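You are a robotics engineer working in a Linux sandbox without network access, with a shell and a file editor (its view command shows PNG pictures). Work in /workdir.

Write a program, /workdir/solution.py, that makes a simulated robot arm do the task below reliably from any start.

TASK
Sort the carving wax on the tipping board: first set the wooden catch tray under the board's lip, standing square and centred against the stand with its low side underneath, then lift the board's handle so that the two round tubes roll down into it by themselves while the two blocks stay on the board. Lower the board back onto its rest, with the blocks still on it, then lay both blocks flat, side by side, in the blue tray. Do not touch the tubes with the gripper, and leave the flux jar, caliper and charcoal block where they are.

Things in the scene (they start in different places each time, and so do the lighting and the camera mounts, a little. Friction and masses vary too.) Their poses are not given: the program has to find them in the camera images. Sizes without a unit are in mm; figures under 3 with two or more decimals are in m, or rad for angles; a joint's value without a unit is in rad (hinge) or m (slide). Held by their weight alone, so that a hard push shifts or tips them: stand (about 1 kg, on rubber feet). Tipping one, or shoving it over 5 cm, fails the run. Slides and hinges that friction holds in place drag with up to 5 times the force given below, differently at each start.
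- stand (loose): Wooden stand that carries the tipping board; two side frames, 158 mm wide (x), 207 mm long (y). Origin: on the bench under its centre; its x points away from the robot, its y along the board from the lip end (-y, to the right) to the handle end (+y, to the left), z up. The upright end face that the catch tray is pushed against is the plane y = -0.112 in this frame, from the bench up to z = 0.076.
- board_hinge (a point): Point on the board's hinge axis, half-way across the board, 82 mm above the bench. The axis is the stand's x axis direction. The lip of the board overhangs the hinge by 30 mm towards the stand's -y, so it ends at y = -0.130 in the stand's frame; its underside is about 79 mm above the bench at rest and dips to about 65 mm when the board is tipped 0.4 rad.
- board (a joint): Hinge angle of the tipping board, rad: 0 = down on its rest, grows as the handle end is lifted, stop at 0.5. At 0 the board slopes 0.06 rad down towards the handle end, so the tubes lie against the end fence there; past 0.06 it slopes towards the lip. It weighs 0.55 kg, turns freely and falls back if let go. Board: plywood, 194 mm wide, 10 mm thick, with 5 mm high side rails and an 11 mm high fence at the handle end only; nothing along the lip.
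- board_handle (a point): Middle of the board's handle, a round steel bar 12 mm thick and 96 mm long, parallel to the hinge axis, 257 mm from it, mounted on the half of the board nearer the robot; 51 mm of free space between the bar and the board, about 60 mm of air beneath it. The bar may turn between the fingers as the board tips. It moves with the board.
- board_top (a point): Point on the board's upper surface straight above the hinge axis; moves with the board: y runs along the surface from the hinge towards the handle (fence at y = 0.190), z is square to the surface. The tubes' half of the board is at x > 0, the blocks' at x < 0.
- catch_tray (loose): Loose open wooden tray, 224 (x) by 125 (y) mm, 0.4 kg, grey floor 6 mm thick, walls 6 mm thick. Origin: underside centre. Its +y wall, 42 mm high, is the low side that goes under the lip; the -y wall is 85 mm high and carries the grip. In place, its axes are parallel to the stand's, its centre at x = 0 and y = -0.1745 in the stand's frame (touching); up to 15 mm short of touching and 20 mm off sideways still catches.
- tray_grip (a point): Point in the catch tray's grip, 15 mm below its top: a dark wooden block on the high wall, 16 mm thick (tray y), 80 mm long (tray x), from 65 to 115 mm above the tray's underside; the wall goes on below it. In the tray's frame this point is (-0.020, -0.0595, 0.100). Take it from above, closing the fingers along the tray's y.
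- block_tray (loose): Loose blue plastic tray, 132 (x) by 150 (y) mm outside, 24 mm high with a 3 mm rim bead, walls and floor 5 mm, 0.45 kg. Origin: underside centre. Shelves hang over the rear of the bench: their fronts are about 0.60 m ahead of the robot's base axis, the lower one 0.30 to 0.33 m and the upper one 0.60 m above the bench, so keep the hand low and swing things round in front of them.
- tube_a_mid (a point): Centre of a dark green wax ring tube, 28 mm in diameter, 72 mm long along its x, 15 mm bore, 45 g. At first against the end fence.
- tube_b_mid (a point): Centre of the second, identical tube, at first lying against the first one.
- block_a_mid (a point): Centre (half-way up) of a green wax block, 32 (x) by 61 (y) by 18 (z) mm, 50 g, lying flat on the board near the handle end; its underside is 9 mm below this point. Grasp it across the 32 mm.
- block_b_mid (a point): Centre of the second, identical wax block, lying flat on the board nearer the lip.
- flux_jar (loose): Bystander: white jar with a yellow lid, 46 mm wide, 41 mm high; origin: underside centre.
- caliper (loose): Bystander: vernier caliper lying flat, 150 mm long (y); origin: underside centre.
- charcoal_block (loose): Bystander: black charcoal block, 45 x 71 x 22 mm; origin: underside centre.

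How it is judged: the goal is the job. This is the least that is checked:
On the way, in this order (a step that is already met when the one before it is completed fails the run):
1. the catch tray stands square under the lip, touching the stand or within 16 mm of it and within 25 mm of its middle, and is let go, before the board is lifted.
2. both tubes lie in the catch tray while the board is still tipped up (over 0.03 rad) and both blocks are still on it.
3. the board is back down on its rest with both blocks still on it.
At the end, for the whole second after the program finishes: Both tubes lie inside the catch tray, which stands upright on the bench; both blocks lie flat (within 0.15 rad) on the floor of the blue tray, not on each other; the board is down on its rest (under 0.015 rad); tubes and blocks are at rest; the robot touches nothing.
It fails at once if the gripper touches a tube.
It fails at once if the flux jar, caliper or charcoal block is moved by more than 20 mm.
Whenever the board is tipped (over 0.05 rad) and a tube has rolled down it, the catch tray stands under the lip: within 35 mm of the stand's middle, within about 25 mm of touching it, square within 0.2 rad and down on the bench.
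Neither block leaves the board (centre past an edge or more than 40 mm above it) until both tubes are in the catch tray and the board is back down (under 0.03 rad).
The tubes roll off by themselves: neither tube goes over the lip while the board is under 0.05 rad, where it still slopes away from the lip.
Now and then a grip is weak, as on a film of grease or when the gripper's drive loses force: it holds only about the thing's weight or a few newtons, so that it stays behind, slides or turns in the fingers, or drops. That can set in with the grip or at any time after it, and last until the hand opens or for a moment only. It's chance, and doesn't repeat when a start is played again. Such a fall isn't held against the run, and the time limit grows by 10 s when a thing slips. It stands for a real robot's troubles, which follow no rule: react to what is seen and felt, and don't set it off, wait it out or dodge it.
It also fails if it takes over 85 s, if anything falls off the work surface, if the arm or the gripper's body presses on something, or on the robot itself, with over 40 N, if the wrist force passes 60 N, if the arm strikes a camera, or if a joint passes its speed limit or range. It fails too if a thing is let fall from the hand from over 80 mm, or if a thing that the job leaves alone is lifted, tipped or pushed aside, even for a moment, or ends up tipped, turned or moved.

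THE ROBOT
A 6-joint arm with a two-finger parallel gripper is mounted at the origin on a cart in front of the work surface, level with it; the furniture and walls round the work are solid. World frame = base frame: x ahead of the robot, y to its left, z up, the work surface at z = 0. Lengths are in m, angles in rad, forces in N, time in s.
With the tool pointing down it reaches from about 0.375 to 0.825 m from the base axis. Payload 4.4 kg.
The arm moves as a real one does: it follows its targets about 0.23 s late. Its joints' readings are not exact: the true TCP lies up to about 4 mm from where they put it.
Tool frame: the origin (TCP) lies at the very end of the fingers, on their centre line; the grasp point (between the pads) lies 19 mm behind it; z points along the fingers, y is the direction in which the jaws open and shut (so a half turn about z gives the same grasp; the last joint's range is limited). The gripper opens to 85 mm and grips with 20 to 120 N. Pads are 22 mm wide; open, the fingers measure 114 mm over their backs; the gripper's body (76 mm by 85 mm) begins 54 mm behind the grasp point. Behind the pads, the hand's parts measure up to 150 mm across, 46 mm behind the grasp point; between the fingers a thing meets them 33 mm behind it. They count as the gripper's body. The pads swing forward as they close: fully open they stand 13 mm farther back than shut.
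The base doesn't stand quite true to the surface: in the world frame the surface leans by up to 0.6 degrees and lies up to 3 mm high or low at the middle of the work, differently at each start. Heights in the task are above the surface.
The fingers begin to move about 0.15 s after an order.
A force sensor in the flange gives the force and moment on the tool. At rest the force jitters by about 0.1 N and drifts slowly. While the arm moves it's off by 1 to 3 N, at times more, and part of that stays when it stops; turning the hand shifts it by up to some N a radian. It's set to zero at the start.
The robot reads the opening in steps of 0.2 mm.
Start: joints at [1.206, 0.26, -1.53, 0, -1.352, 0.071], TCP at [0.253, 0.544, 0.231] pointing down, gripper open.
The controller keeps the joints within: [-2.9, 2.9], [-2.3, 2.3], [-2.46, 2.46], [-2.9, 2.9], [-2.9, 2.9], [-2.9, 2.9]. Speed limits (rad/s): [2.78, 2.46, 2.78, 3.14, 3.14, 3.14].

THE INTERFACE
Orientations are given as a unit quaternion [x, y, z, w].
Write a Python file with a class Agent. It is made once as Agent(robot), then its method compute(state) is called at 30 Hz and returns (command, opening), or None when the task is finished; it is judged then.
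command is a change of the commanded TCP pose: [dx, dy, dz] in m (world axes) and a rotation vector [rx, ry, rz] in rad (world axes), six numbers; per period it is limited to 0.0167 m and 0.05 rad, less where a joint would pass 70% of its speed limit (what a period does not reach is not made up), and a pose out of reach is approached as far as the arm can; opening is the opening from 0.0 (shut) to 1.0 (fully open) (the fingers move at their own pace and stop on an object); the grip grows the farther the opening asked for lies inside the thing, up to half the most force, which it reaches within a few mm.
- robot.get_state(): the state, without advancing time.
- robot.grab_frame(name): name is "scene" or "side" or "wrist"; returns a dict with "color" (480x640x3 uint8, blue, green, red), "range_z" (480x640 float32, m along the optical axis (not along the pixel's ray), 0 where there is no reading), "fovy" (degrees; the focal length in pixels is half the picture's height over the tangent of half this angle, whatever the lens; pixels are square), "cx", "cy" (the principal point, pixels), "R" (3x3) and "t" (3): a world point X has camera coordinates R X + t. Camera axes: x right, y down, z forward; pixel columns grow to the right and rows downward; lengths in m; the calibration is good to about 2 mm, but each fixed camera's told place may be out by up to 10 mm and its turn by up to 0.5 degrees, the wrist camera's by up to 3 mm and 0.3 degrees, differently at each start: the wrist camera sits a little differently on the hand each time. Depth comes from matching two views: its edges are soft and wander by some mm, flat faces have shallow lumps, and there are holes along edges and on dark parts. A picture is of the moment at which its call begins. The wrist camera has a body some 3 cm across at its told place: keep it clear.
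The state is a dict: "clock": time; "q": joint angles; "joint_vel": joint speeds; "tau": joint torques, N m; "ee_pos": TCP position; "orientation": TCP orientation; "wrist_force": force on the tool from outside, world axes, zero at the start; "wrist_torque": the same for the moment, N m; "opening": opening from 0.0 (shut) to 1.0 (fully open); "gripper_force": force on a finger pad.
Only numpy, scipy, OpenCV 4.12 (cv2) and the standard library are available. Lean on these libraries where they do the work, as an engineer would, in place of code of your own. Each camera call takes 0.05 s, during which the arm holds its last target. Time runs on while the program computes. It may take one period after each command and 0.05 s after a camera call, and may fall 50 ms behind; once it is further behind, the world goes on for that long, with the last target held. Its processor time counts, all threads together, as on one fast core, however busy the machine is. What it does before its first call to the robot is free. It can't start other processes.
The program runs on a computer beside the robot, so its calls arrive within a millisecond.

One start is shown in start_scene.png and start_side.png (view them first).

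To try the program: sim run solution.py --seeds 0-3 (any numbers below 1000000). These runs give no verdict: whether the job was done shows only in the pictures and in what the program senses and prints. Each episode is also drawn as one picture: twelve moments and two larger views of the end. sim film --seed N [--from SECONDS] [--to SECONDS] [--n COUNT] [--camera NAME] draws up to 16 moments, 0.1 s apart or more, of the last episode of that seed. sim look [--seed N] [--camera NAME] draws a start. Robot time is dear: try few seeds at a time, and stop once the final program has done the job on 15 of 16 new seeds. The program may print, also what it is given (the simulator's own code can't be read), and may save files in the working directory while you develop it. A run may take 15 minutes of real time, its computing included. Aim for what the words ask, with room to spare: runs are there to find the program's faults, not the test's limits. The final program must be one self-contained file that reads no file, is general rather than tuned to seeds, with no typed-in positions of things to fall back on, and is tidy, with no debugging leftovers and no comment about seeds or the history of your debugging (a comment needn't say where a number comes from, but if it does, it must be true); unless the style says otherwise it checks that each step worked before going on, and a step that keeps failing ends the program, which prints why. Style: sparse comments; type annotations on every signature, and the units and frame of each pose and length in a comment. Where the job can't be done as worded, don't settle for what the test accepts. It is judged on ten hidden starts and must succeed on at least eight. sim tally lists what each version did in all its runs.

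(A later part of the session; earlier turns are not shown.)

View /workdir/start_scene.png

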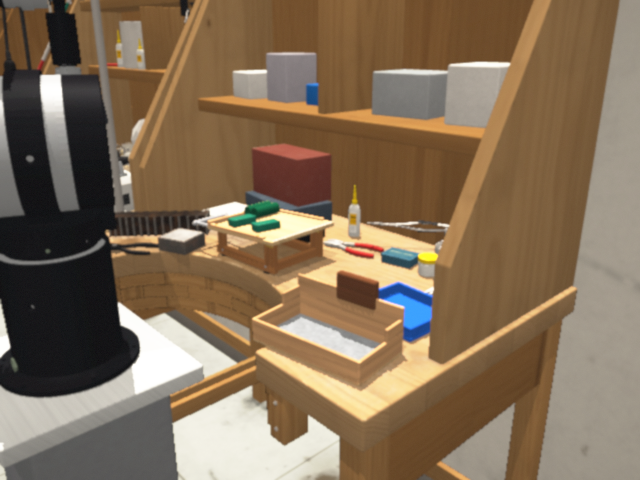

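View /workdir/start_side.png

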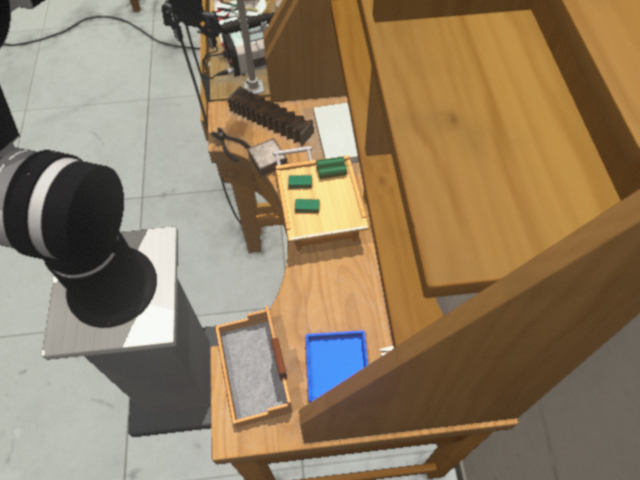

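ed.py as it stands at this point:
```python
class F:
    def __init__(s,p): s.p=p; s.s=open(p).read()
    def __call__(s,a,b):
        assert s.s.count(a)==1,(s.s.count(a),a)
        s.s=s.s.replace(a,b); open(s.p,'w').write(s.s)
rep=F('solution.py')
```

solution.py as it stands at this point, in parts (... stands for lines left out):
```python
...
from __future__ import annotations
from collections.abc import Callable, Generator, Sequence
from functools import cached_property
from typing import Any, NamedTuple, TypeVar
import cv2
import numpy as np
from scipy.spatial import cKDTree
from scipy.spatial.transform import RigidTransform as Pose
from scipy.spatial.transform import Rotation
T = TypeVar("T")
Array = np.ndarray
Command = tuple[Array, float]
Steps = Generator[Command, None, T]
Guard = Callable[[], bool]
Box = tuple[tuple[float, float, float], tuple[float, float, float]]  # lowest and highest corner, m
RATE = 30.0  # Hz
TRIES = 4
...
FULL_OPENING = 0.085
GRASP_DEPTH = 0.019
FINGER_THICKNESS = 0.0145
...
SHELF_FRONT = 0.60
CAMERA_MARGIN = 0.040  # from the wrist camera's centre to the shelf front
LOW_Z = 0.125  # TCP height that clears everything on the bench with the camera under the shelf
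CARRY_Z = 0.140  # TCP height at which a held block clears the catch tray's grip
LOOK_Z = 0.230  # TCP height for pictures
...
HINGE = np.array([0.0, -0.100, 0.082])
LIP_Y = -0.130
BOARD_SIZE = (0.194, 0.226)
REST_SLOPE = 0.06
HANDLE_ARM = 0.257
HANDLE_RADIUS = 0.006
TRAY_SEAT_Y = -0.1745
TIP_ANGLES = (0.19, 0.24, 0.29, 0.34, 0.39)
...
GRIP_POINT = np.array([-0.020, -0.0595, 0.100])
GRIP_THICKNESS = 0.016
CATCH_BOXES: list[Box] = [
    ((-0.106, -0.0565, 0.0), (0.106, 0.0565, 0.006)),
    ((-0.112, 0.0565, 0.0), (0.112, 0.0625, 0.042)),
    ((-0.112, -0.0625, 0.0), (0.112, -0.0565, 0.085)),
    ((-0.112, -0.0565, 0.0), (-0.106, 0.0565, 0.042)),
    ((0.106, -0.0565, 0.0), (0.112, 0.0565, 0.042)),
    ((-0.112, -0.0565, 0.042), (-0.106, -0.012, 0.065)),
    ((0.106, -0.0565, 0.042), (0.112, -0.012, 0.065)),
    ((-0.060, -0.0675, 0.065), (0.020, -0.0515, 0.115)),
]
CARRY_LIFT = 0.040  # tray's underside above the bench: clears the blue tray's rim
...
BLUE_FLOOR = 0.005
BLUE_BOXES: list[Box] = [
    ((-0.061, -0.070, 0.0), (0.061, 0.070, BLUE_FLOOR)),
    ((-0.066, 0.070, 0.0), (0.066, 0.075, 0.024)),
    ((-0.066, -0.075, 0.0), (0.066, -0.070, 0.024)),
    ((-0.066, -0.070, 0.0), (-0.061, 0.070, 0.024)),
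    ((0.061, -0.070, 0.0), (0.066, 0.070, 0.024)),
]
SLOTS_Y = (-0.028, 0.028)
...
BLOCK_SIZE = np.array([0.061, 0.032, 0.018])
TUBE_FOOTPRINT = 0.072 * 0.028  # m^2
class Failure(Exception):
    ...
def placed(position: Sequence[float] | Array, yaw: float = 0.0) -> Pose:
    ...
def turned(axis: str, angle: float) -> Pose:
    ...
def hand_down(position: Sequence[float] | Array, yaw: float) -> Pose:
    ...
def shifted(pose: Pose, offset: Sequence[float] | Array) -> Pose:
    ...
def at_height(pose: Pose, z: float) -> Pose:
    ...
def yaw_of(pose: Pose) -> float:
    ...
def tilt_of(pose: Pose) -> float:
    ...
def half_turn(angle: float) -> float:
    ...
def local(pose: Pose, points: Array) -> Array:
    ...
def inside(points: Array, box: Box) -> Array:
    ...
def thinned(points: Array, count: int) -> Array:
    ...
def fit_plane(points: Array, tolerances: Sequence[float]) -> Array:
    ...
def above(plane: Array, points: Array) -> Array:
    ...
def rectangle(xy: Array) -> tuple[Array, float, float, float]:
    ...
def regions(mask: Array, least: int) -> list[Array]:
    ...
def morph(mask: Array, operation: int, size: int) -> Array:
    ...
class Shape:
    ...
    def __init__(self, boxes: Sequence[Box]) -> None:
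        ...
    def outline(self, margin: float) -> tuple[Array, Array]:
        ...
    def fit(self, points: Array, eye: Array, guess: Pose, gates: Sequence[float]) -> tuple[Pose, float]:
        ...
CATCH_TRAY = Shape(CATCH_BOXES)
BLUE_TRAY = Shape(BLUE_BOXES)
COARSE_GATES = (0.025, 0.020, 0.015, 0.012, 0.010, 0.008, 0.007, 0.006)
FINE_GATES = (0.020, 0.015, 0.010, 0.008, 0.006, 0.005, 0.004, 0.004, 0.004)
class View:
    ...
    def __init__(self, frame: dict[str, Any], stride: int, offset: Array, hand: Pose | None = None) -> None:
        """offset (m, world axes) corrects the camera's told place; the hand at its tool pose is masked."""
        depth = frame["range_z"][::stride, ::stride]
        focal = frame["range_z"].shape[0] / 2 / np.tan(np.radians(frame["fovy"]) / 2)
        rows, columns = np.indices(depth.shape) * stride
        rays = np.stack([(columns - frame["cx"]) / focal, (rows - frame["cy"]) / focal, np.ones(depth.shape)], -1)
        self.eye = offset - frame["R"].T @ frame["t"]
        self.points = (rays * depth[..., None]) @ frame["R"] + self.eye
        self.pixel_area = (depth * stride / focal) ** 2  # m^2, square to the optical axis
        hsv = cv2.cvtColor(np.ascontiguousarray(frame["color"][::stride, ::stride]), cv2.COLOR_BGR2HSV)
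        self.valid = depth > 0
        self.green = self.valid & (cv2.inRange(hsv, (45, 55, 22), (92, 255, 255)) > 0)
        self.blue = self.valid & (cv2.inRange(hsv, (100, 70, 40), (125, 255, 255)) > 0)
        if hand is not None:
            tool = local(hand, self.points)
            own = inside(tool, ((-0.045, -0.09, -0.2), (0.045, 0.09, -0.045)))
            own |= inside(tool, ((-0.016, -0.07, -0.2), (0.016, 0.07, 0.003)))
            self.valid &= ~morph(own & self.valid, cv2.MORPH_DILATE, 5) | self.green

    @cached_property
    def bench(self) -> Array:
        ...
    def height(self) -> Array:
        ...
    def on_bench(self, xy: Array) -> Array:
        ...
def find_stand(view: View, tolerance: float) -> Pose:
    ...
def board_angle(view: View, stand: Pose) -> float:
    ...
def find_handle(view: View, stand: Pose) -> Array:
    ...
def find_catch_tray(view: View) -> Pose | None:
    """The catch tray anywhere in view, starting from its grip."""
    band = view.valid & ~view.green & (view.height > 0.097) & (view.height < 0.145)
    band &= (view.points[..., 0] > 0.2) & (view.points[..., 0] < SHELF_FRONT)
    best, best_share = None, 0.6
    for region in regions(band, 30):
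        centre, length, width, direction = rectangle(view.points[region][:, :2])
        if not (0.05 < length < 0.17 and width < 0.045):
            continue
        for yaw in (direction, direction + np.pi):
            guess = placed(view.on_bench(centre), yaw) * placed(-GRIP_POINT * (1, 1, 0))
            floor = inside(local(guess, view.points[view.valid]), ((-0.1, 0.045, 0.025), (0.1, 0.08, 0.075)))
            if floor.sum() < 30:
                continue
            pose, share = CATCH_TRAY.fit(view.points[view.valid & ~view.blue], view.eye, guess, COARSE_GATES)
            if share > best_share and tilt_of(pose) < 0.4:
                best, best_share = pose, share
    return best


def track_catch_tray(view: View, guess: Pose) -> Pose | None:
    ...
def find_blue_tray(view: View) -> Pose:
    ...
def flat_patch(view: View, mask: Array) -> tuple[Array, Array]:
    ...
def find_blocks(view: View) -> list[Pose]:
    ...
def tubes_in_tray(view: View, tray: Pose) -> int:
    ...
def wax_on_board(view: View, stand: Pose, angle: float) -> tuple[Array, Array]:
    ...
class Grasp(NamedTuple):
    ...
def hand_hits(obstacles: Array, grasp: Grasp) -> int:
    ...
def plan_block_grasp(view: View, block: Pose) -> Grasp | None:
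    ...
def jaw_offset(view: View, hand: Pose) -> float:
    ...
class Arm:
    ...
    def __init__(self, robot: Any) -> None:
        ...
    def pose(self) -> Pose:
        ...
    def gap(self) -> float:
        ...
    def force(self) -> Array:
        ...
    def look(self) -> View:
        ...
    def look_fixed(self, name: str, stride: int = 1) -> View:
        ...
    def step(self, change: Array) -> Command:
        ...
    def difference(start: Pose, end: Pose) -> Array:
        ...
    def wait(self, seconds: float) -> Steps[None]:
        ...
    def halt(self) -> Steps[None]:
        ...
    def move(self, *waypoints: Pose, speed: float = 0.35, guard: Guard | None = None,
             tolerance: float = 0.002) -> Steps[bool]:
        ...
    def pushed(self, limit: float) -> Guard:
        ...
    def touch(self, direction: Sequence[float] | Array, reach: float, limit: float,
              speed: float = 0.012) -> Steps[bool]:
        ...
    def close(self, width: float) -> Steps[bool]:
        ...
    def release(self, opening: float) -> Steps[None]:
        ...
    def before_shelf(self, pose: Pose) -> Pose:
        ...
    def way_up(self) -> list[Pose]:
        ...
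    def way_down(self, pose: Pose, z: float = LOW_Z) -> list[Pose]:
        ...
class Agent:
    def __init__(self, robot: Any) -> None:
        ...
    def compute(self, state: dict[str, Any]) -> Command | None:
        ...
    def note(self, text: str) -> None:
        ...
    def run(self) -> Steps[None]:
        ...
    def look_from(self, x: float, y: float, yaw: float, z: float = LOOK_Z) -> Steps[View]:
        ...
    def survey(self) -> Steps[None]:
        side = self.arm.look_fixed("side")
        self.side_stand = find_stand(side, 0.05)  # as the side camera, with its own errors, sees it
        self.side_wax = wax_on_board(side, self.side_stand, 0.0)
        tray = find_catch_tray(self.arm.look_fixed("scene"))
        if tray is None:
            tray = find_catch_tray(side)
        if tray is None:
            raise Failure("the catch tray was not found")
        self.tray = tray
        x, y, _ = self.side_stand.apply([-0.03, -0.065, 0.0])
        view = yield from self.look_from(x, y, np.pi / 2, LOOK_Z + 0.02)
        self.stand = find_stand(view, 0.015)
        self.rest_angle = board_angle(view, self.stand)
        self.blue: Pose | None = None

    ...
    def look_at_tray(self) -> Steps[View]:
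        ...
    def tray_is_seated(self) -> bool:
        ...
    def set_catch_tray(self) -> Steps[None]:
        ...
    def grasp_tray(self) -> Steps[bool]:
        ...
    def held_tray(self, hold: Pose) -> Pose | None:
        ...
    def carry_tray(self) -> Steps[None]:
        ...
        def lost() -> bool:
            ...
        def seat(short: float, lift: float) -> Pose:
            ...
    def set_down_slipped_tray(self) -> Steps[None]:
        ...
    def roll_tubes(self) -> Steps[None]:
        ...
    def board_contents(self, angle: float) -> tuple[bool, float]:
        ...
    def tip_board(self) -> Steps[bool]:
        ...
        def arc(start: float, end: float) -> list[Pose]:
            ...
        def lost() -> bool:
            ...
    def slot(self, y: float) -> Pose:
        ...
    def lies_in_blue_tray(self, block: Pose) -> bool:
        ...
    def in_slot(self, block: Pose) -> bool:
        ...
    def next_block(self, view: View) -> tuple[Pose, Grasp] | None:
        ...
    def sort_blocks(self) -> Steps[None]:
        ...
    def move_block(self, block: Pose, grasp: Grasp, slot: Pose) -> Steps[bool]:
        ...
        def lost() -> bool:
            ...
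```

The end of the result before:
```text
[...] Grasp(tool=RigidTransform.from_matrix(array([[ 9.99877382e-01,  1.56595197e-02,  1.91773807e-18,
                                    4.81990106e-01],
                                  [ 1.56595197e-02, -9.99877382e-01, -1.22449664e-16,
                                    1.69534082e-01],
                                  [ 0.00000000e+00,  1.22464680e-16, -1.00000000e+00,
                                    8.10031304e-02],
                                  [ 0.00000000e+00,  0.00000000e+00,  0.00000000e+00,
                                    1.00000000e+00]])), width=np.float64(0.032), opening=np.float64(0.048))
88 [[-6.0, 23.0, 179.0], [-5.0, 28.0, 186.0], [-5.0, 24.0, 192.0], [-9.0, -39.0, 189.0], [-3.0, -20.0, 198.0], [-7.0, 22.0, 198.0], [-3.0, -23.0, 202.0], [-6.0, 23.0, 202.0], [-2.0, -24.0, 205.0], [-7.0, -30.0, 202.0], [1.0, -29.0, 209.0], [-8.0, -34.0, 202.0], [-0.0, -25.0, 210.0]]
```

```bash
cd /workdir; python3 - <<'E'
from ed import *
rep("width < 0.045","width < 0.06")
rep("None, 0.6\n","None, 0.63\n")
rep("""        self.green = self.valid & (cv2.inRange(hsv, (45, 55, 22), (92, 255, 255)) > 0)
        self.blue = self.valid & (cv2.inRange(hsv, (100, 70, 40), (125, 255, 255)) > 0)
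""","")
rep("""cv2.MORPH_DILATE, 5) | self.green
""","""cv2.MORPH_DILATE, 5)
        self.green = self.valid & (cv2.inRange(hsv, (45, 55, 25), (92, 255, 255)) > 0)
        self.blue = self.valid & (cv2.inRange(hsv, (100, 70, 40), (125, 255, 255)) > 0)
""")
E
cat > tail.py <<'E'

import pickle as _pk
class _Rob:
    def __init__(s,r): s.r=r; s.frames=[]; s.id=None
    def get_state(s): return s.r.get_state()
    def grab_frame(s,n):
        st=s.r.get_state(); f=s.r.grab_frame(n); s.frames.append((n,st,f))
        if n=='side' and s.id is None: s.id=int(abs(f['t'][0])*1e6)%10000; print('id',s.id)
        return f
_A=Agent
class Agent(_A):
    def __init__(s,robot):
        s.rob=_Rob(robot); super().__init__(s.rob); s.log=[]
    def tamper(s,st,out): return out
    def compute(s,st):
        try: out=super().compute(st)
        except Exception:
            import traceback; traceback.print_exc(); print(traceback.format_exc()); out=None
        if out is not None:
            g=s.steps; names=[]
            while g is not None: names.append(g.gi_code.co_name); g=g.gi_yieldfrom
            s.log.append((st,s.arm.target.translation.copy(),out[1],'/'.join(names[1:])))
            out=s.tamper(st,out)
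        else:
            _pk.dump(dict(log=s.log,frames=s.rob.frames,**{k:getattr(s,k).as_matrix() for k in ('stand','tray','blue','side_stand') if getattr(s,k,None) is not None}),open(f'd/r_{s.rob.id}.pkl','wb'))
        return out
E
cat > show.py <<'E'
import pickle,sys,numpy as np
d=pickle.load(open(f'd/r_{sys.argv[1]}.pkl','rb'));L=d['log']
np.set_printoptions(precision=1,suppress=True,linewidth=200)
def row(e):
    s=e[0];print(f"{s['clock']:5.2f}",np.round(s['ee_pos']*1e3,1),np.round((e[1]-s['ee_pos'])*1e3,1),'F',s['wrist_force'],'T',np.round(s['wrist_torque']*100).astype(int),f"gap {s['opening']*85:.1f} g {s['gripper_force']:.0f}",e[3])
if len(sys.argv)>2:
    for e in [e for e in L if float(sys.argv[2])<=e[0]['clock']<=float(sys.argv[3])][::int(sys.argv[4])]: row(e)
else:
    for i,e in enumerate(L):
        if i==len(L)-1 or L[i+1][3]!=e[3]: row(e)
E
cat solution.py tail.py > dev.py; sim run dev.py --seeds 0; python3 show.py 8130
```

```text
seed 0: ran (36.72 s, 0.13 s of it while the program computed)
  peaks (forces smoothed over 0.04 s; joint_speed as a share of its limit): {'wrist_N': 21.9, 'joint_speed': 0.49}
  printed:
    id 8130
     15.2 s  catch tray: -41 mm off centre, 106 mm from the stand, turned 3.115 rad
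     23.9 s  catch tray: -29 mm off centre, 117 mm from the stand, turned 3.140 rad
     29.6 s  catch tray: -30 mm off centre, 116 mm from the stand, turned -3.140 rad
     35.4 s  catch tray: -30 mm off centre, 116 mm from the stand, turned 3.139 rad
    Stopped: the catch tray could not be set under the lip.
seed 0 drawn, picture: /workdir/pics/film_24_0.png
1 run
 2.72 [486.   74.6 250. ] [ 3.9 -3.2  0. ] F [-3.4  0.6 -1. ] T [-2 11  0] gap 85.0 g 0 survey/look_from/move
 4.77 [ 374.9 -310.8  240.2] [ 1.5 -4.6 -0.2] F [-4.2 -0.7 -0.4] T [-2 12  1] gap 85.0 g 0 set_catch_tray/look_at_tray/look_from/move
 6.65 [ 381.5 -301.    80.8] [ 1.1 -1.7 -1.3] F [-3.7 -0.  -0.4] T [ 1 13  1] gap 50.0 g 0 set_catch_tray/grasp_tray/move
 6.92 [ 382.8 -302.4   80.2] [-0.2 -0.3 -0.7] F [-4.3  0.2 -0.1] T [ 2 14  0] gap 39.2 g 0 set_catch_tray/grasp_tray/close/wait
 7.08 [ 383.  -302.5   80.2] [-0.4 -0.2 -0.6] F [-4.4 10.  22. ] T [168  -9  -8] gap 15.2 g 59 set_catch_tray/grasp_tray/close
 7.18 [ 383.  -302.5   80.1] [-0.4 -0.1 -0.6] F [-3.9 -0.4 22.1] T [ -7 -17  -8] gap 15.2 g 62 set_catch_tray/grasp_tray/close/wait
11.22 [ 491.8 -113.6   87. ] [ 0.6  0.3 -2.4] F [ 5.1 -5.5 -5. ] T [-35  -8  -6] gap 15.2 g 59 set_catch_tray/carry_tray/move
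12.48 [ 493.5 -100.8   85.2] [ 0.1  2.7 -0.6] F [ 5.6 -6.8 -3.3] T [-54  -4 -12] gap 15.2 g 59 set_catch_tray/carry_tray/touch
12.52 [ 493.5 -100.6   85.2] [0. 0. 0.] F [  5.7 -12.4  -2.1] T [-169   -2  -15] gap 15.2 g 59 set_catch_tray/carry_tray/touch/halt
12.72 [ 493.6 -100.2   85.3] [-0.1 -1.  -0. ] F [  5.5 -11.5  -3.7] T [-164   -2  -19] gap 15.2 g 59 set_catch_tray/carry_tray/move
13.38 [ 495.5 -100.4   83.8] [-2.  -0.8 -6.5] F [  5.2 -10.9  -2.4] T [-136   -3  -31] gap 15.2 g 59 set_catch_tray/carry_tray/touch
13.42 [ 495.6 -100.4   83.2] [0. 0. 0.] F [  6.3 -15.1   3.5] T [-184  -13  -34] gap 15.2 g 60 set_catch_tray/carry_tray/touch/halt
13.82 [ 495.6 -100.3   81.6] [-0.  -0.1  1.7] F [ 6. -6. -0.] T [-20 -19  -7] gap 45.8 g 0 set_catch_tray/release
15.22 [484.6 -92.1 236.8] [-0.4  2.3  3.2] F [ 6.  -6.   0.1] T [-21 -19  -8] gap 50.0 g 0 set_catch_tray/look_at_tray/look_from/move
21.03 [500.  -33.5  83.3] [ -4.9 -66.2  -3. ] F [-9.1 -7.5 -0.1] T [-25  32  -6] gap 50.0 g 0 set_catch_tray/grasp_tray/move
21.30 [498.9 -33.6  82.5] [ -3.8 -66.1  -2.3] F [-9.2 -7.1 -0.1] T [-22  33  -6] gap 39.2 g 0 set_catch_tray/grasp_tray/close/wait
21.60 [498.9 -33.6  82.5] [ -3.8 -66.1  -2.3] F [-9.  -7.5  0.3] T [-22  32  -7] gap 0.0 g 0 set_catch_tray/grasp_tray/close
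21.70 [498.9 -33.6  82.5] [ -3.8 -66.1  -2.3] F [-9.3 -7.4  0. ] T [-23  33  -5] gap 0.0 g 0 set_catch_tray/grasp_tray/close/wait
22.20 [498.9 -33.6  82.5] [ -3.8 -66.1  -2.3] F [-9.1 -7.3  0.3] T [-23  32  -6] gap 45.4 g 0 set_catch_tray/release
23.90 [509.1 -37.  243.7] [ -4.6 -66.   -3.7] F [-8.9 -7.7 -0.6] T [-18  30  -8] gap 50.0 g 0 set_catch_tray/look_at_tray/look_from/move
26.75 [506.2 -37.9  83.8] [ -4.9 -66.1  -3. ] F [-9.4 -8.3 -0.6] T [-18  35  -8] gap 50.0 g 0 set_catch_tray/grasp_tray/move
27.02 [505.2 -38.   83. ] [ -3.8 -66.   -2.2] F [-9.  -8.1 -0.4] T [-18  34 -10] gap 39.2 g 0 set_catch_tray/grasp_tray/close/wait
27.32 [505.2 -38.   83. ] [ -3.8 -66.   -2.2] F [-9.2 -7.8 -0.6] T [-17  35  -9] gap 0.0 g 0 set_catch_tray/grasp_tray/close
27.42 [505.2 -38.   83. ] [ -3.8 -66.   -2.2] F [-9.1 -7.9 -0.4] T [-17  33  -9] gap 0.0 g 0 set_catch_tray/grasp_tray/close/wait
27.92 [505.2 -38.   83. ] [ -3.8 -66.   -2.2] F [-9.1 -7.9 -0.3] T [-17  33  -9] gap 45.4 g 0 set_catch_tray/release
29.62 [518.6 -47.8 243.9] [ -4.6 -66.1  -3.9] F [-9.3 -7.7 -0.9] T [-17  31  -9] gap 50.0 g 0 set_catch_tray/look_at_tray/look_from/move
32.47 [506.1 -38.   83.8] [ -4.9 -66.3  -3. ] F [-9.3 -7.9 -0.2] T [-19  33  -9] gap 50.0 g 0 set_catch_tray/grasp_tray/move
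32.73 [505.  -38.1  83. ] [ -3.8 -66.1  -2.2] F [-9.2 -8.1 -0.1] T [-21  34  -9] gap 39.2 g 0 set_catch_tray/grasp_tray/close/wait
33.03 [505.1 -38.1  83. ] [ -3.8 -66.1  -2.2] F [-9.2 -8.1  0.2] T [-21  35  -9] gap 0.0 g 0 set_catch_tray/grasp_tray/close
33.13 [505.  -38.1  83. ] [ -3.8 -66.1  -2.2] F [-9.  -7.9  0.1] T [-21  33  -9] gap 0.0 g 0 set_catch_tray/grasp_tray/close/wait
33.63 [505.1 -38.1  83. ] [ -3.8 -66.1  -2.2] F [-9.2 -7.9  0.2] T [-20  35  -9] gap 45.4 g 0 set_catch_tray/release
35.33 [517.9 -46.6 244. ] [ -4.7 -66.3  -4. ] F [-9.3 -8.  -0.2] T [-19  31  -9] gap 50.0 g 0 set_catch_tray/look_at_tray/look_from/move
```

View /workdir/pics/film_24_0.png

```bash
cd /workdir; python3 show.py 8130 5.5 13.9 3; cat > fr.py <<'E'
import pickle,sys,numpy as np,cv2
d=pickle.load(open(f'd/r_{sys.argv[1]}.pkl','rb'))
ims=[]
for n,st,f in d['frames']:
    if n in sys.argv[2:] or (len(sys.argv)==2 and n=='wrist'):
        im=cv2.resize(f['color'],(400,300),interpolation=cv2.INTER_AREA);cv2.putText(im,f"{st['clock']:.1f}",(5,20),0,.6,(0,0,255),2);ims.append(im)
while len(ims)%4: ims.append(ims[0]*0)
cv2.imwrite('a.png',np.vstack([np.hstack(ims[i:i+4]) for i in range(0,len(ims),4)]))
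E
python3 fr.py 8130
```

View /workdir/a.png

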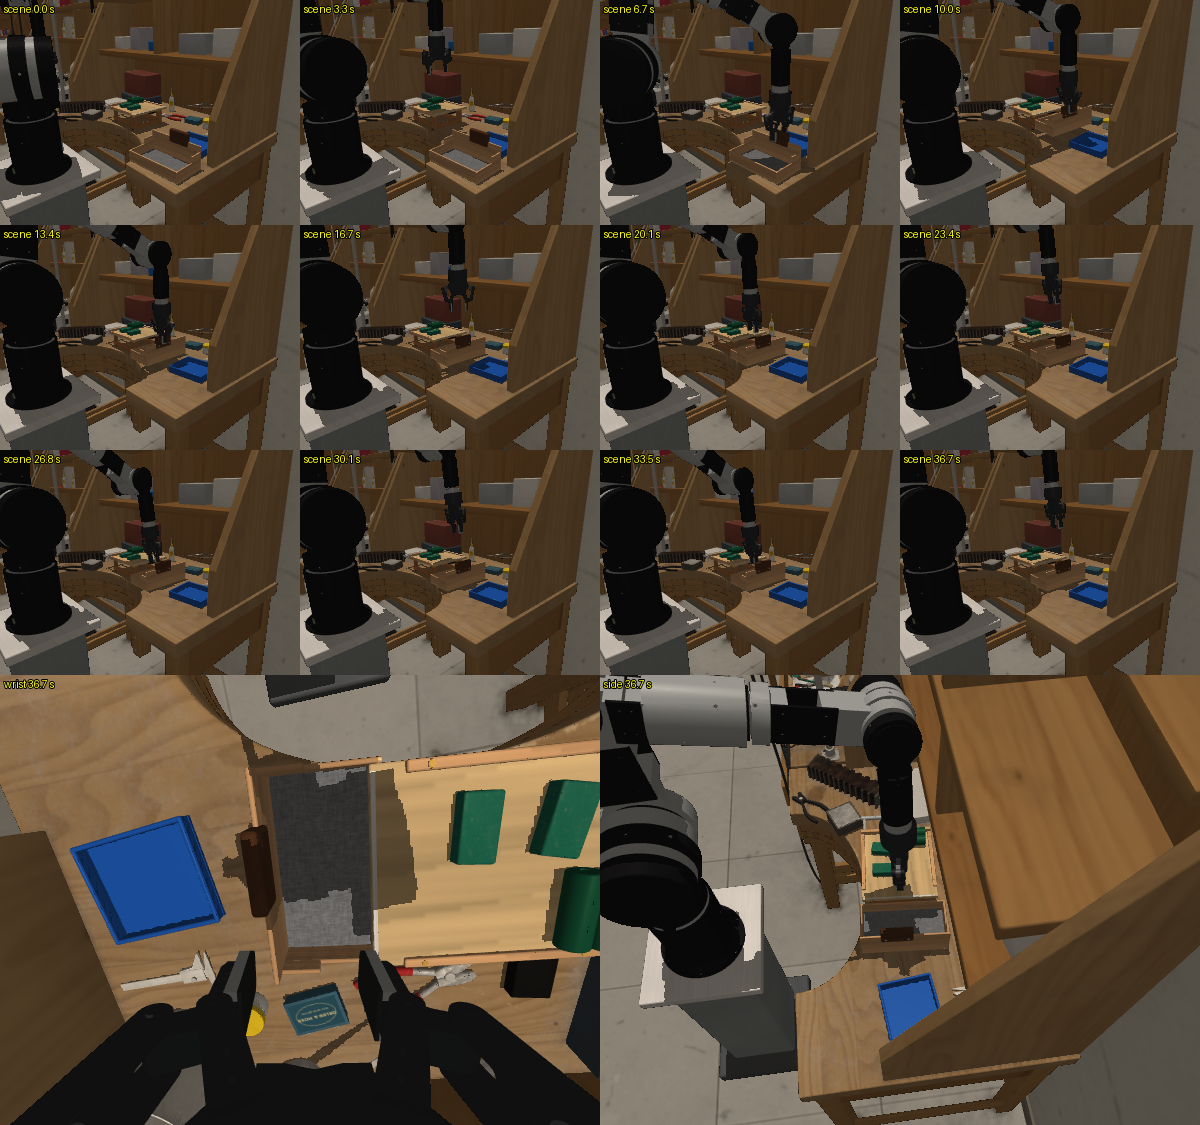

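```text
 5.52 [ 381.9 -309.4  159.6] [  0.7   6.7 -34.6] F [-4.5 -1.1  0.8] T [ 0 12  1] gap 50.0 g 0 set_catch_tray/grasp_tray/move
 5.62 [ 381.6 -306.5  141.3] [  1.    3.8 -16.3] F [-4.4  0.2 -0.5] T [-2 15  2] gap 50.0 g 0 set_catch_tray/grasp_tray/move
 5.72 [ 381.2 -304.2  130.7] [ 1.4  1.5 -5.7] F [-3.3 -0.6 -0.5] T [-1 12  2] gap 50.0 g 0 set_catch_tray/grasp_tray/move
 5.82 [ 382.2 -303.3  127.6] [ 0.4  0.6 -3.7] F [-3.9  0.2  0.1] T [ 2 14  1] gap 50.0 g 0 set_catch_tray/grasp_tray/move
 5.92 [ 383.3 -303.   126.9] [-0.6  0.3 -8.4] F [-3.6 -0.5  0.1] T [-2 12  1] gap 50.0 g 0 set_catch_tray/grasp_tray/move
 6.02 [ 384.1 -303.1  126. ] [ -1.5   0.4 -15.8] F [-4.1  0.3  0.1] T [ 0 14  1] gap 50.0 g 0 set_catch_tray/grasp_tray/move
 6.12 [ 384.9 -303.4  123.7] [ -2.3   0.7 -23. ] F [-4.   0.1  0.1] T [-1 12  2] gap 50.0 g 0 set_catch_tray/grasp_tray/move
 6.22 [ 385.  -303.3  117.5] [ -2.4   0.6 -26.2] F [-3.8 -1.3  0.6] T [-2 12  2] gap 50.0 g 0 set_catch_tray/grasp_tray/move
 6.32 [ 384.1 -302.7  107.6] [ -1.5   0.  -23.8] F [-4.5 -0.6  0.8] T [ 1 13  1] gap 50.0 g 0 set_catch_tray/grasp_tray/move
 6.42 [ 382.9 -301.8   96.5] [ -0.2  -0.8 -16.7] F [-5.   0.1 -0.6] T [-1 15  1] gap 50.0 g 0 set_catch_tray/grasp_tray/move
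 6.52 [ 381.8 -301.2   87.2] [ 0.8 -1.5 -7.7] F [-4.5 -0.6 -0.7] T [ 0 13  1] gap 50.0 g 0 set_catch_tray/grasp_tray/move
 6.62 [ 381.5 -300.9   81.7] [ 1.2 -1.8 -2.2] F [-4.1  0.4 -0.2] T [ 1 14  0] gap 50.0 g 0 set_catch_tray/grasp_tray/move
 6.72 [ 382.  -301.3   80.2] [ 0.6 -1.4 -0.7] F [-3.9  0.1  0.1] T [ 2 14  0] gap 50.0 g 0 set_catch_tray/grasp_tray/close/wait
 6.82 [ 382.6 -302.    80.2] [ 0.  -0.7 -0.7] F [-4.1  0.  -0.3] T [ 0 14  1] gap 50.0 g 0 set_catch_tray/grasp_tray/close/wait
 6.92 [ 382.8 -302.4   80.2] [-0.2 -0.3 -0.7] F [-4.3  0.2 -0.1] T [ 2 14  0] gap 39.2 g 0 set_catch_tray/grasp_tray/close/wait
 7.02 [ 382.8 -302.4   80. ] [-0.1 -0.3 -0.5] F [-4.3  0.3 -0.3] T [-1 14  1] gap 24.4 g 0 set_catch_tray/grasp_tray/close
 7.12 [ 383.  -302.5   80.1] [-0.3 -0.1 -0.6] F [-3.1  2.2 24. ] T [ 36 -31  -8] gap 15.2 g 62 set_catch_tray/grasp_tray/close/wait
 7.22 [ 383.  -302.5   80.1] [-0.4 -0.1  0.2] F [-3.9 -1.2 21.7] T [-19 -13  -9] gap 15.2 g 61 set_catch_tray/carry_tray/move
 7.32 [ 383.  -302.5   80.1] [-0.5 -0.  10.1] F [-3.8 -1.2 21.7] T [-19 -14  -8] gap 15.2 g 61 set_catch_tray/carry_tray/move
 7.42 [ 383.  -302.5   80.2] [-0.7  0.1 25.1] F [-4.5  1.2 -4.3] T [14 -7 -2] gap 15.2 g 58 set_catch_tray/carry_tray/move
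 7.52 [ 381.5 -301.5   83.4] [ 0.6 -0.7 34.4] F [-3.4  0.1 -5. ] T [-6 -8  1] gap 15.2 g 58 set_catch_tray/carry_tray/move
 7.62 [ 378.5 -299.5   92.7] [ 3.7 -2.6 28.1] F [-3.9  0.1 -4.9] T [-6 -4  1] gap 15.2 g 58 set_catch_tray/carry_tray/move
 7.72 [ 378.9 -299.8  106.2] [ 3.2 -2.4 14.6] F [-4.3  0.6 -4.3] T [-3  2  1] gap 15.2 g 59 set_catch_tray/carry_tray/move
 7.82 [ 382.5 -302.2  118.6] [-0.4  0.   2.3] F [-3.5 -0.1 -3.2] T [-9 -5  1] gap 15.2 g 59 set_catch_tray/carry_tray/move
 7.97 [ 384.2 -303.3  124. ] [-1.2  2.3 -3.1] F [-3.9 -0.3 -4.1] T [-8 -3  2] gap 15.2 g 59 set_catch_tray/carry_tray/move
 8.07 [ 383.5 -302.7  123.6] [ 1.8  5.  -2.7] F [-4.  -0.1 -3.9] T [-11  -1   1] gap 15.2 g 59 set_catch_tray/carry_tray/move
 8.17 [ 383.1 -301.7  122.4] [ 5.8  9.4 -1.6] F [-4.3 -0.2 -3.9] T [-8 -1  3] gap 15.2 g 59 set_catch_tray/carry_tray/move
 8.27 [ 383.7 -300.1  121.6] [10.  14.8 -0.8] F [-3.9 -0.3 -4.1] T [-11   2   1] gap 15.2 g 59 set_catch_tray/carry_tray/move
 8.37 [ 386.7 -296.3  121.5] [12.9 19.3 -0.7] F [-3.8 -1.2 -4.3] T [-12  -1   2] gap 15.2 g 59 set_catch_tray/carry_tray/move
 8.47 [ 391.  -290.4  121.5] [15.1 23.2 -0.7] F [-3.4 -0.6 -4.1] T [-12  -4   2] gap 15.2 g 59 set_catch_tray/carry_tray/move
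 8.57 [ 396.4 -283.   121.5] [17.  26.4 -0.7] F [-1.7 -0.6 -4.6] T [-14  -4   2] gap 15.2 g 59 set_catch_tray/carry_tray/move
 8.67 [ 402.5 -274.3  121.5] [18.7 28.9 -0.8] F [-1.7 -0.7 -4.9] T [-12  -6   1] gap 15.2 g 59 set_catch_tray/carry_tray/move
 8.77 [ 409.2 -264.3  121.5] [20.1 30.6 -0.8] F [ 0.3 -0.2 -4.1] T [-15  -8   1] gap 15.2 g 59 set_catch_tray/carry_tray/move
 8.87 [ 416.1 -253.3  121.5] [21.4 31.6 -0.8] F [-0.6 -0.1 -5.1] T [-15  -9   1] gap 15.2 g 59 set_catch_tray/carry_tray/move
 8.97 [ 423.  -241.4  121.3] [22.7 31.7 -0.6] F [ 0.3 -1.6 -3.1] T [-15  -7  -1] gap 15.2 g 59 set_catch_tray/carry_tray/move
 9.07 [ 430.7 -229.6  121.2] [23.  31.4 -0.6] F [ 1.2 -1.8 -3.5] T [-20 -11  -1] gap 15.2 g 59 set_catch_tray/carry_tray/move
 9.17 [ 438.9 -217.8  121.3] [22.4 30.7 -0.7] F [ 3.  -1.6 -4.1] T [-20 -14  -1] gap 15.2 g 59 set_catch_tray/carry_tray/move
 9.27 [ 447.  -206.1  121.2] [21.4 29.3 -0.6] F [ 4.2 -1.8 -3.8] T [-21 -13  -4] gap 15.2 g 59 set_catch_tray/carry_tray/move
 9.37 [ 454.8 -194.7  121. ] [20.  27.2 -0.4] F [ 3.9 -2.4 -4.1] T [-25 -14  -4] gap 15.2 g 59 set_catch_tray/carry_tray/move
 9.47 [ 462.1 -183.9  120.9] [18.1 24.4 -0.3] F [ 5.1 -3.8 -3.9] T [-27 -16  -5] gap 15.2 g 59 set_catch_tray/carry_tray/move
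 9.57 [ 468.9 -174.1  120.8] [15.8 21.  -0.2] F [ 5.4 -4.  -3.6] T [-28 -14  -6] gap 15.2 g 59 set_catch_tray/carry_tray/move
 9.67 [ 475.  -165.4  120.7] [12.9 17.  -0.2] F [ 5.5 -5.1 -3. ] T [-32 -13  -5] gap 15.2 g 59 set_catch_tray/carry_tray/move
 9.77 [ 480.1 -158.1  120.6] [ 9.6 12.4 -0. ] F [ 5.  -4.5 -3.5] T [-32 -12  -6] gap 15.2 g 59 set_catch_tray/carry_tray/move
 9.87 [ 484.1 -152.4  120.4] [6.  7.2 0.1] F [ 5.4 -5.4 -4.3] T [-31 -13  -8] gap 15.2 g 59 set_catch_tray/carry_tray/move
 9.97 [ 486.8 -148.6  120.3] [3.4 3.4 0.2] F [ 4.8 -5.7 -4.5] T [-34 -11  -9] gap 15.2 g 59 set_catch_tray/carry_tray/move
10.07 [ 488.1 -146.6  120.3] [2.  1.4 0.2] F [ 6.  -5.5 -4.1] T [-34 -13  -8] gap 15.2 g 59 set_catch_tray/carry_tray/move
10.22 [ 489.2 -145.2  120.7] [ 1.   1.3 -1. ] F [ 5.5 -6.2 -4.1] T [-37 -10  -8] gap 15.2 g 59 set_catch_tray/carry_tray/move
10.32 [ 489.7 -144.6  120.9] [ 1.   6.1 -4.4] F [ 5.8 -6.7 -3.8] T [-38 -11  -7] gap 15.2 g 59 set_catch_tray/carry_tray/move
10.42 [ 490.1 -143.   120.9] [ 1.  11.1 -8.4] F [ 5.5 -6.3 -3.6] T [-40  -8  -7] gap 15.2 g 59 set_catch_tray/carry_tray/move
10.52 [ 491.3 -139.9  120.5] [  0.3  13.6 -11.9] F [ 4.6 -6.3 -4. ] T [-38  10  -4] gap 15.2 g 59 set_catch_tray/carry_tray/move
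10.62 [ 495.2 -135.   119. ] [ -3.2  13.8 -14.9] F [ 6.4 -6.6 -3.1] T [-36 -16  -8] gap 15.2 g 59 set_catch_tray/carry_tray/move
10.72 [ 495.  -129.2  114.3] [ -2.7  12.8 -14.6] F [ 6.  -6.4 -2.1] T [-34 -13  -7] gap 15.2 g 59 set_catch_tray/carry_tray/move
10.82 [ 493.  -123.5  108. ] [ -0.6   8.9 -13.8] F [ 5.4 -6.7 -3.7] T [-35  -8  -8] gap 15.2 g 59 set_catch_tray/carry_tray/move
10.92 [ 492.1 -118.8  102.5] [  0.4   5.3 -15.7] F [ 6.2 -5.9 -4.2] T [-32  -7  -7] gap 15.2 g 59 set_catch_tray/carry_tray/move
11.02 [ 492.7 -116.    97.5] [ -0.2   2.8 -12.9] F [ 6.1 -6.2 -3.5] T [-33 -11  -7] gap 15.2 g 59 set_catch_tray/carry_tray/move
11.12 [ 492.9 -114.4   91.8] [-0.4  1.2 -7.2] F [ 5.3 -6.5 -4.2] T [-35 -11  -9] gap 15.2 g 59 set_catch_tray/carry_tray/move
11.22 [ 491.8 -113.6   87. ] [ 0.6  0.3 -2.4] F [ 5.1 -5.5 -5. ] T [-35  -8  -6] gap 15.2 g 59 set_catch_tray/carry_tray/move
11.32 [ 491.6 -113.3   84.9] [ 1.   1.2 -0.3] F [ 5.3 -6.2 -4.3] T [-36  -7  -6] gap 15.2 g 59 set_catch_tray/carry_tray/touch
11.42 [ 492.1 -113.    84.8] [ 0.6  2.2 -0.2] F [ 5.6 -6.4 -4. ] T [-36 -12  -7] gap 15.2 g 59 set_catch_tray/carry_tray/touch
11.52 [ 492.4 -112.3   84.7] [ 0.3  2.6 -0.1] F [ 5.7 -6.  -4. ] T [-36 -11  -7] gap 15.2 g 59 set_catch_tray/carry_tray/touch
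11.62 [ 492.4 -111.1   84.4] [0.4 2.7 0.2] F [ 5.5 -6.  -3.8] T [-34 -10  -7] gap 15.2 g 59 set_catch_tray/carry_tray/touch
11.72 [ 492.3 -109.9   84. ] [0.7 2.6 0.6] F [ 6.1 -6.2 -3.8] T [-35 -12  -8] gap 15.2 g 59 set_catch_tray/carry_tray/touch
11.82 [ 492.2 -108.7   83.8] [0.8 2.6 0.8] F [ 6.  -6.2 -4.1] T [-35 -10  -6] gap 15.2 g 59 set_catch_tray/carry_tray/touch
11.92 [ 492.2 -107.5   83.6] [0.9 2.6 1. ] F [ 6.6 -6.1 -3.8] T [-35 -12  -7] gap 15.2 g 59 set_catch_tray/carry_tray/touch
12.02 [ 492.3 -106.3   83.7] [0.8 2.6 0.9] F [ 5.9 -6.6 -4.5] T [-38 -10  -8] gap 15.2 g 59 set_catch_tray/carry_tray/touch
12.12 [ 492.7 -105.1   84.3] [0.5 2.7 0.3] F [ 6.2 -6.1 -3.9] T [-36 -10  -7] gap 15.2 g 59 set_catch_tray/carry_tray/touch
12.22 [ 493.2 -104.    85. ] [ 0.2  2.7 -0.4] F [ 5.6 -6.  -4. ] T [-37 -10  -7] gap 15.2 g 59 set_catch_tray/carry_tray/touch
12.32 [ 493.5 -102.8   85.4] [-0.   2.7 -0.8] F [ 5.7 -5.6 -4. ] T [-34  -9  -7] gap 15.2 g 59 set_catch_tray/carry_tray/touch
12.42 [ 493.6 -101.6   85.4] [-0.   2.7 -0.8] F [ 5.1 -5.8 -4.1] T [-35  -8  -6] gap 15.2 g 59 set_catch_tray/carry_tray/touch
12.52 [ 493.5 -100.6   85.2] [0. 0. 0.] F [  5.7 -12.4  -2.1] T [-169   -2  -15] gap 15.2 g 59 set_catch_tray/carry_tray/touch/halt
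12.62 [ 493.5 -100.2   85.2] [-0.  -0.7  0. ] F [  5.6 -13.5  -1.5] T [-192   -4  -21] gap 15.2 g 59 set_catch_tray/carry_tray/move
12.72 [ 493.6 -100.2   85.3] [-0.1 -1.  -0. ] F [  5.5 -11.5  -3.7] T [-164   -2  -19] gap 15.2 g 59 set_catch_tray/carry_tray/move
12.82 [ 493.6 -100.1   85.5] [-0.1 -1.  -1.5] F [ 5.7 -9.5 -5.2] T [-135    4  -17] gap 15.2 g 58 set_catch_tray/carry_tray/touch
12.92 [ 493.6 -100.1   85.6] [-0.1 -1.  -2.8] F [ 6.  -9.9 -4.8] T [-138   -1  -19] gap 15.2 g 58 set_catch_tray/carry_tray/touch
13.02 [ 494.1 -100.2   85.5] [-0.6 -0.9 -3.9] F [  4.9 -10.6  -3.7] T [-139   29  -19] gap 15.2 g 59 set_catch_tray/carry_tray/touch
13.12 [ 494.5 -100.2   85.2] [-1.  -0.9 -4.8] F [  4.5 -10.4  -3.3] T [-139   27  -25] gap 15.2 g 59 set_catch_tray/carry_tray/touch
13.22 [ 494.9 -100.3   85. ] [-1.4 -0.8 -5.7] F [  4.5 -10.3  -3.4] T [-133   23  -30] gap 15.2 g 59 set_catch_tray/carry_tray/touch
13.32 [ 495.4 -100.3   84.6] [-1.9 -0.8 -6.5] F [  4.6 -10.8  -2.9] T [-128   14  -29] gap 15.2 g 59 set_catch_tray/carry_tray/touch
13.42 [ 495.6 -100.4   83.2] [0. 0. 0.] F [  6.3 -15.1   3.5] T [-184  -13  -34] gap 15.2 g 60 set_catch_tray/carry_tray/touch/halt
13.52 [ 495.7 -100.4   81.8] [-0.1  0.   1.5] F [  9.5 -16.   14.9] T [-100  -18  -28] gap 15.2 g 61 set_catch_tray/release
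13.62 [ 495.6 -100.3   81.6] [-0.  -0.1  1.7] F [ 5.5 -4.8 -0.2] T [-14 -19  -7] gap 16.5 g 0 set_catch_tray/release
13.72 [ 495.6 -100.3   81.6] [-0.  -0.1  1.7] F [ 5.5 -5.9 -0.3] T [-20 -17  -8] gap 31.0 g 0 set_catch_tray/release
13.82 [ 495.6 -100.3   81.6] [-0.  -0.1  1.7] F [ 6. -6. -0.] T [-20 -19  -7] gap 45.8 g 0 set_catch_tray/release
```

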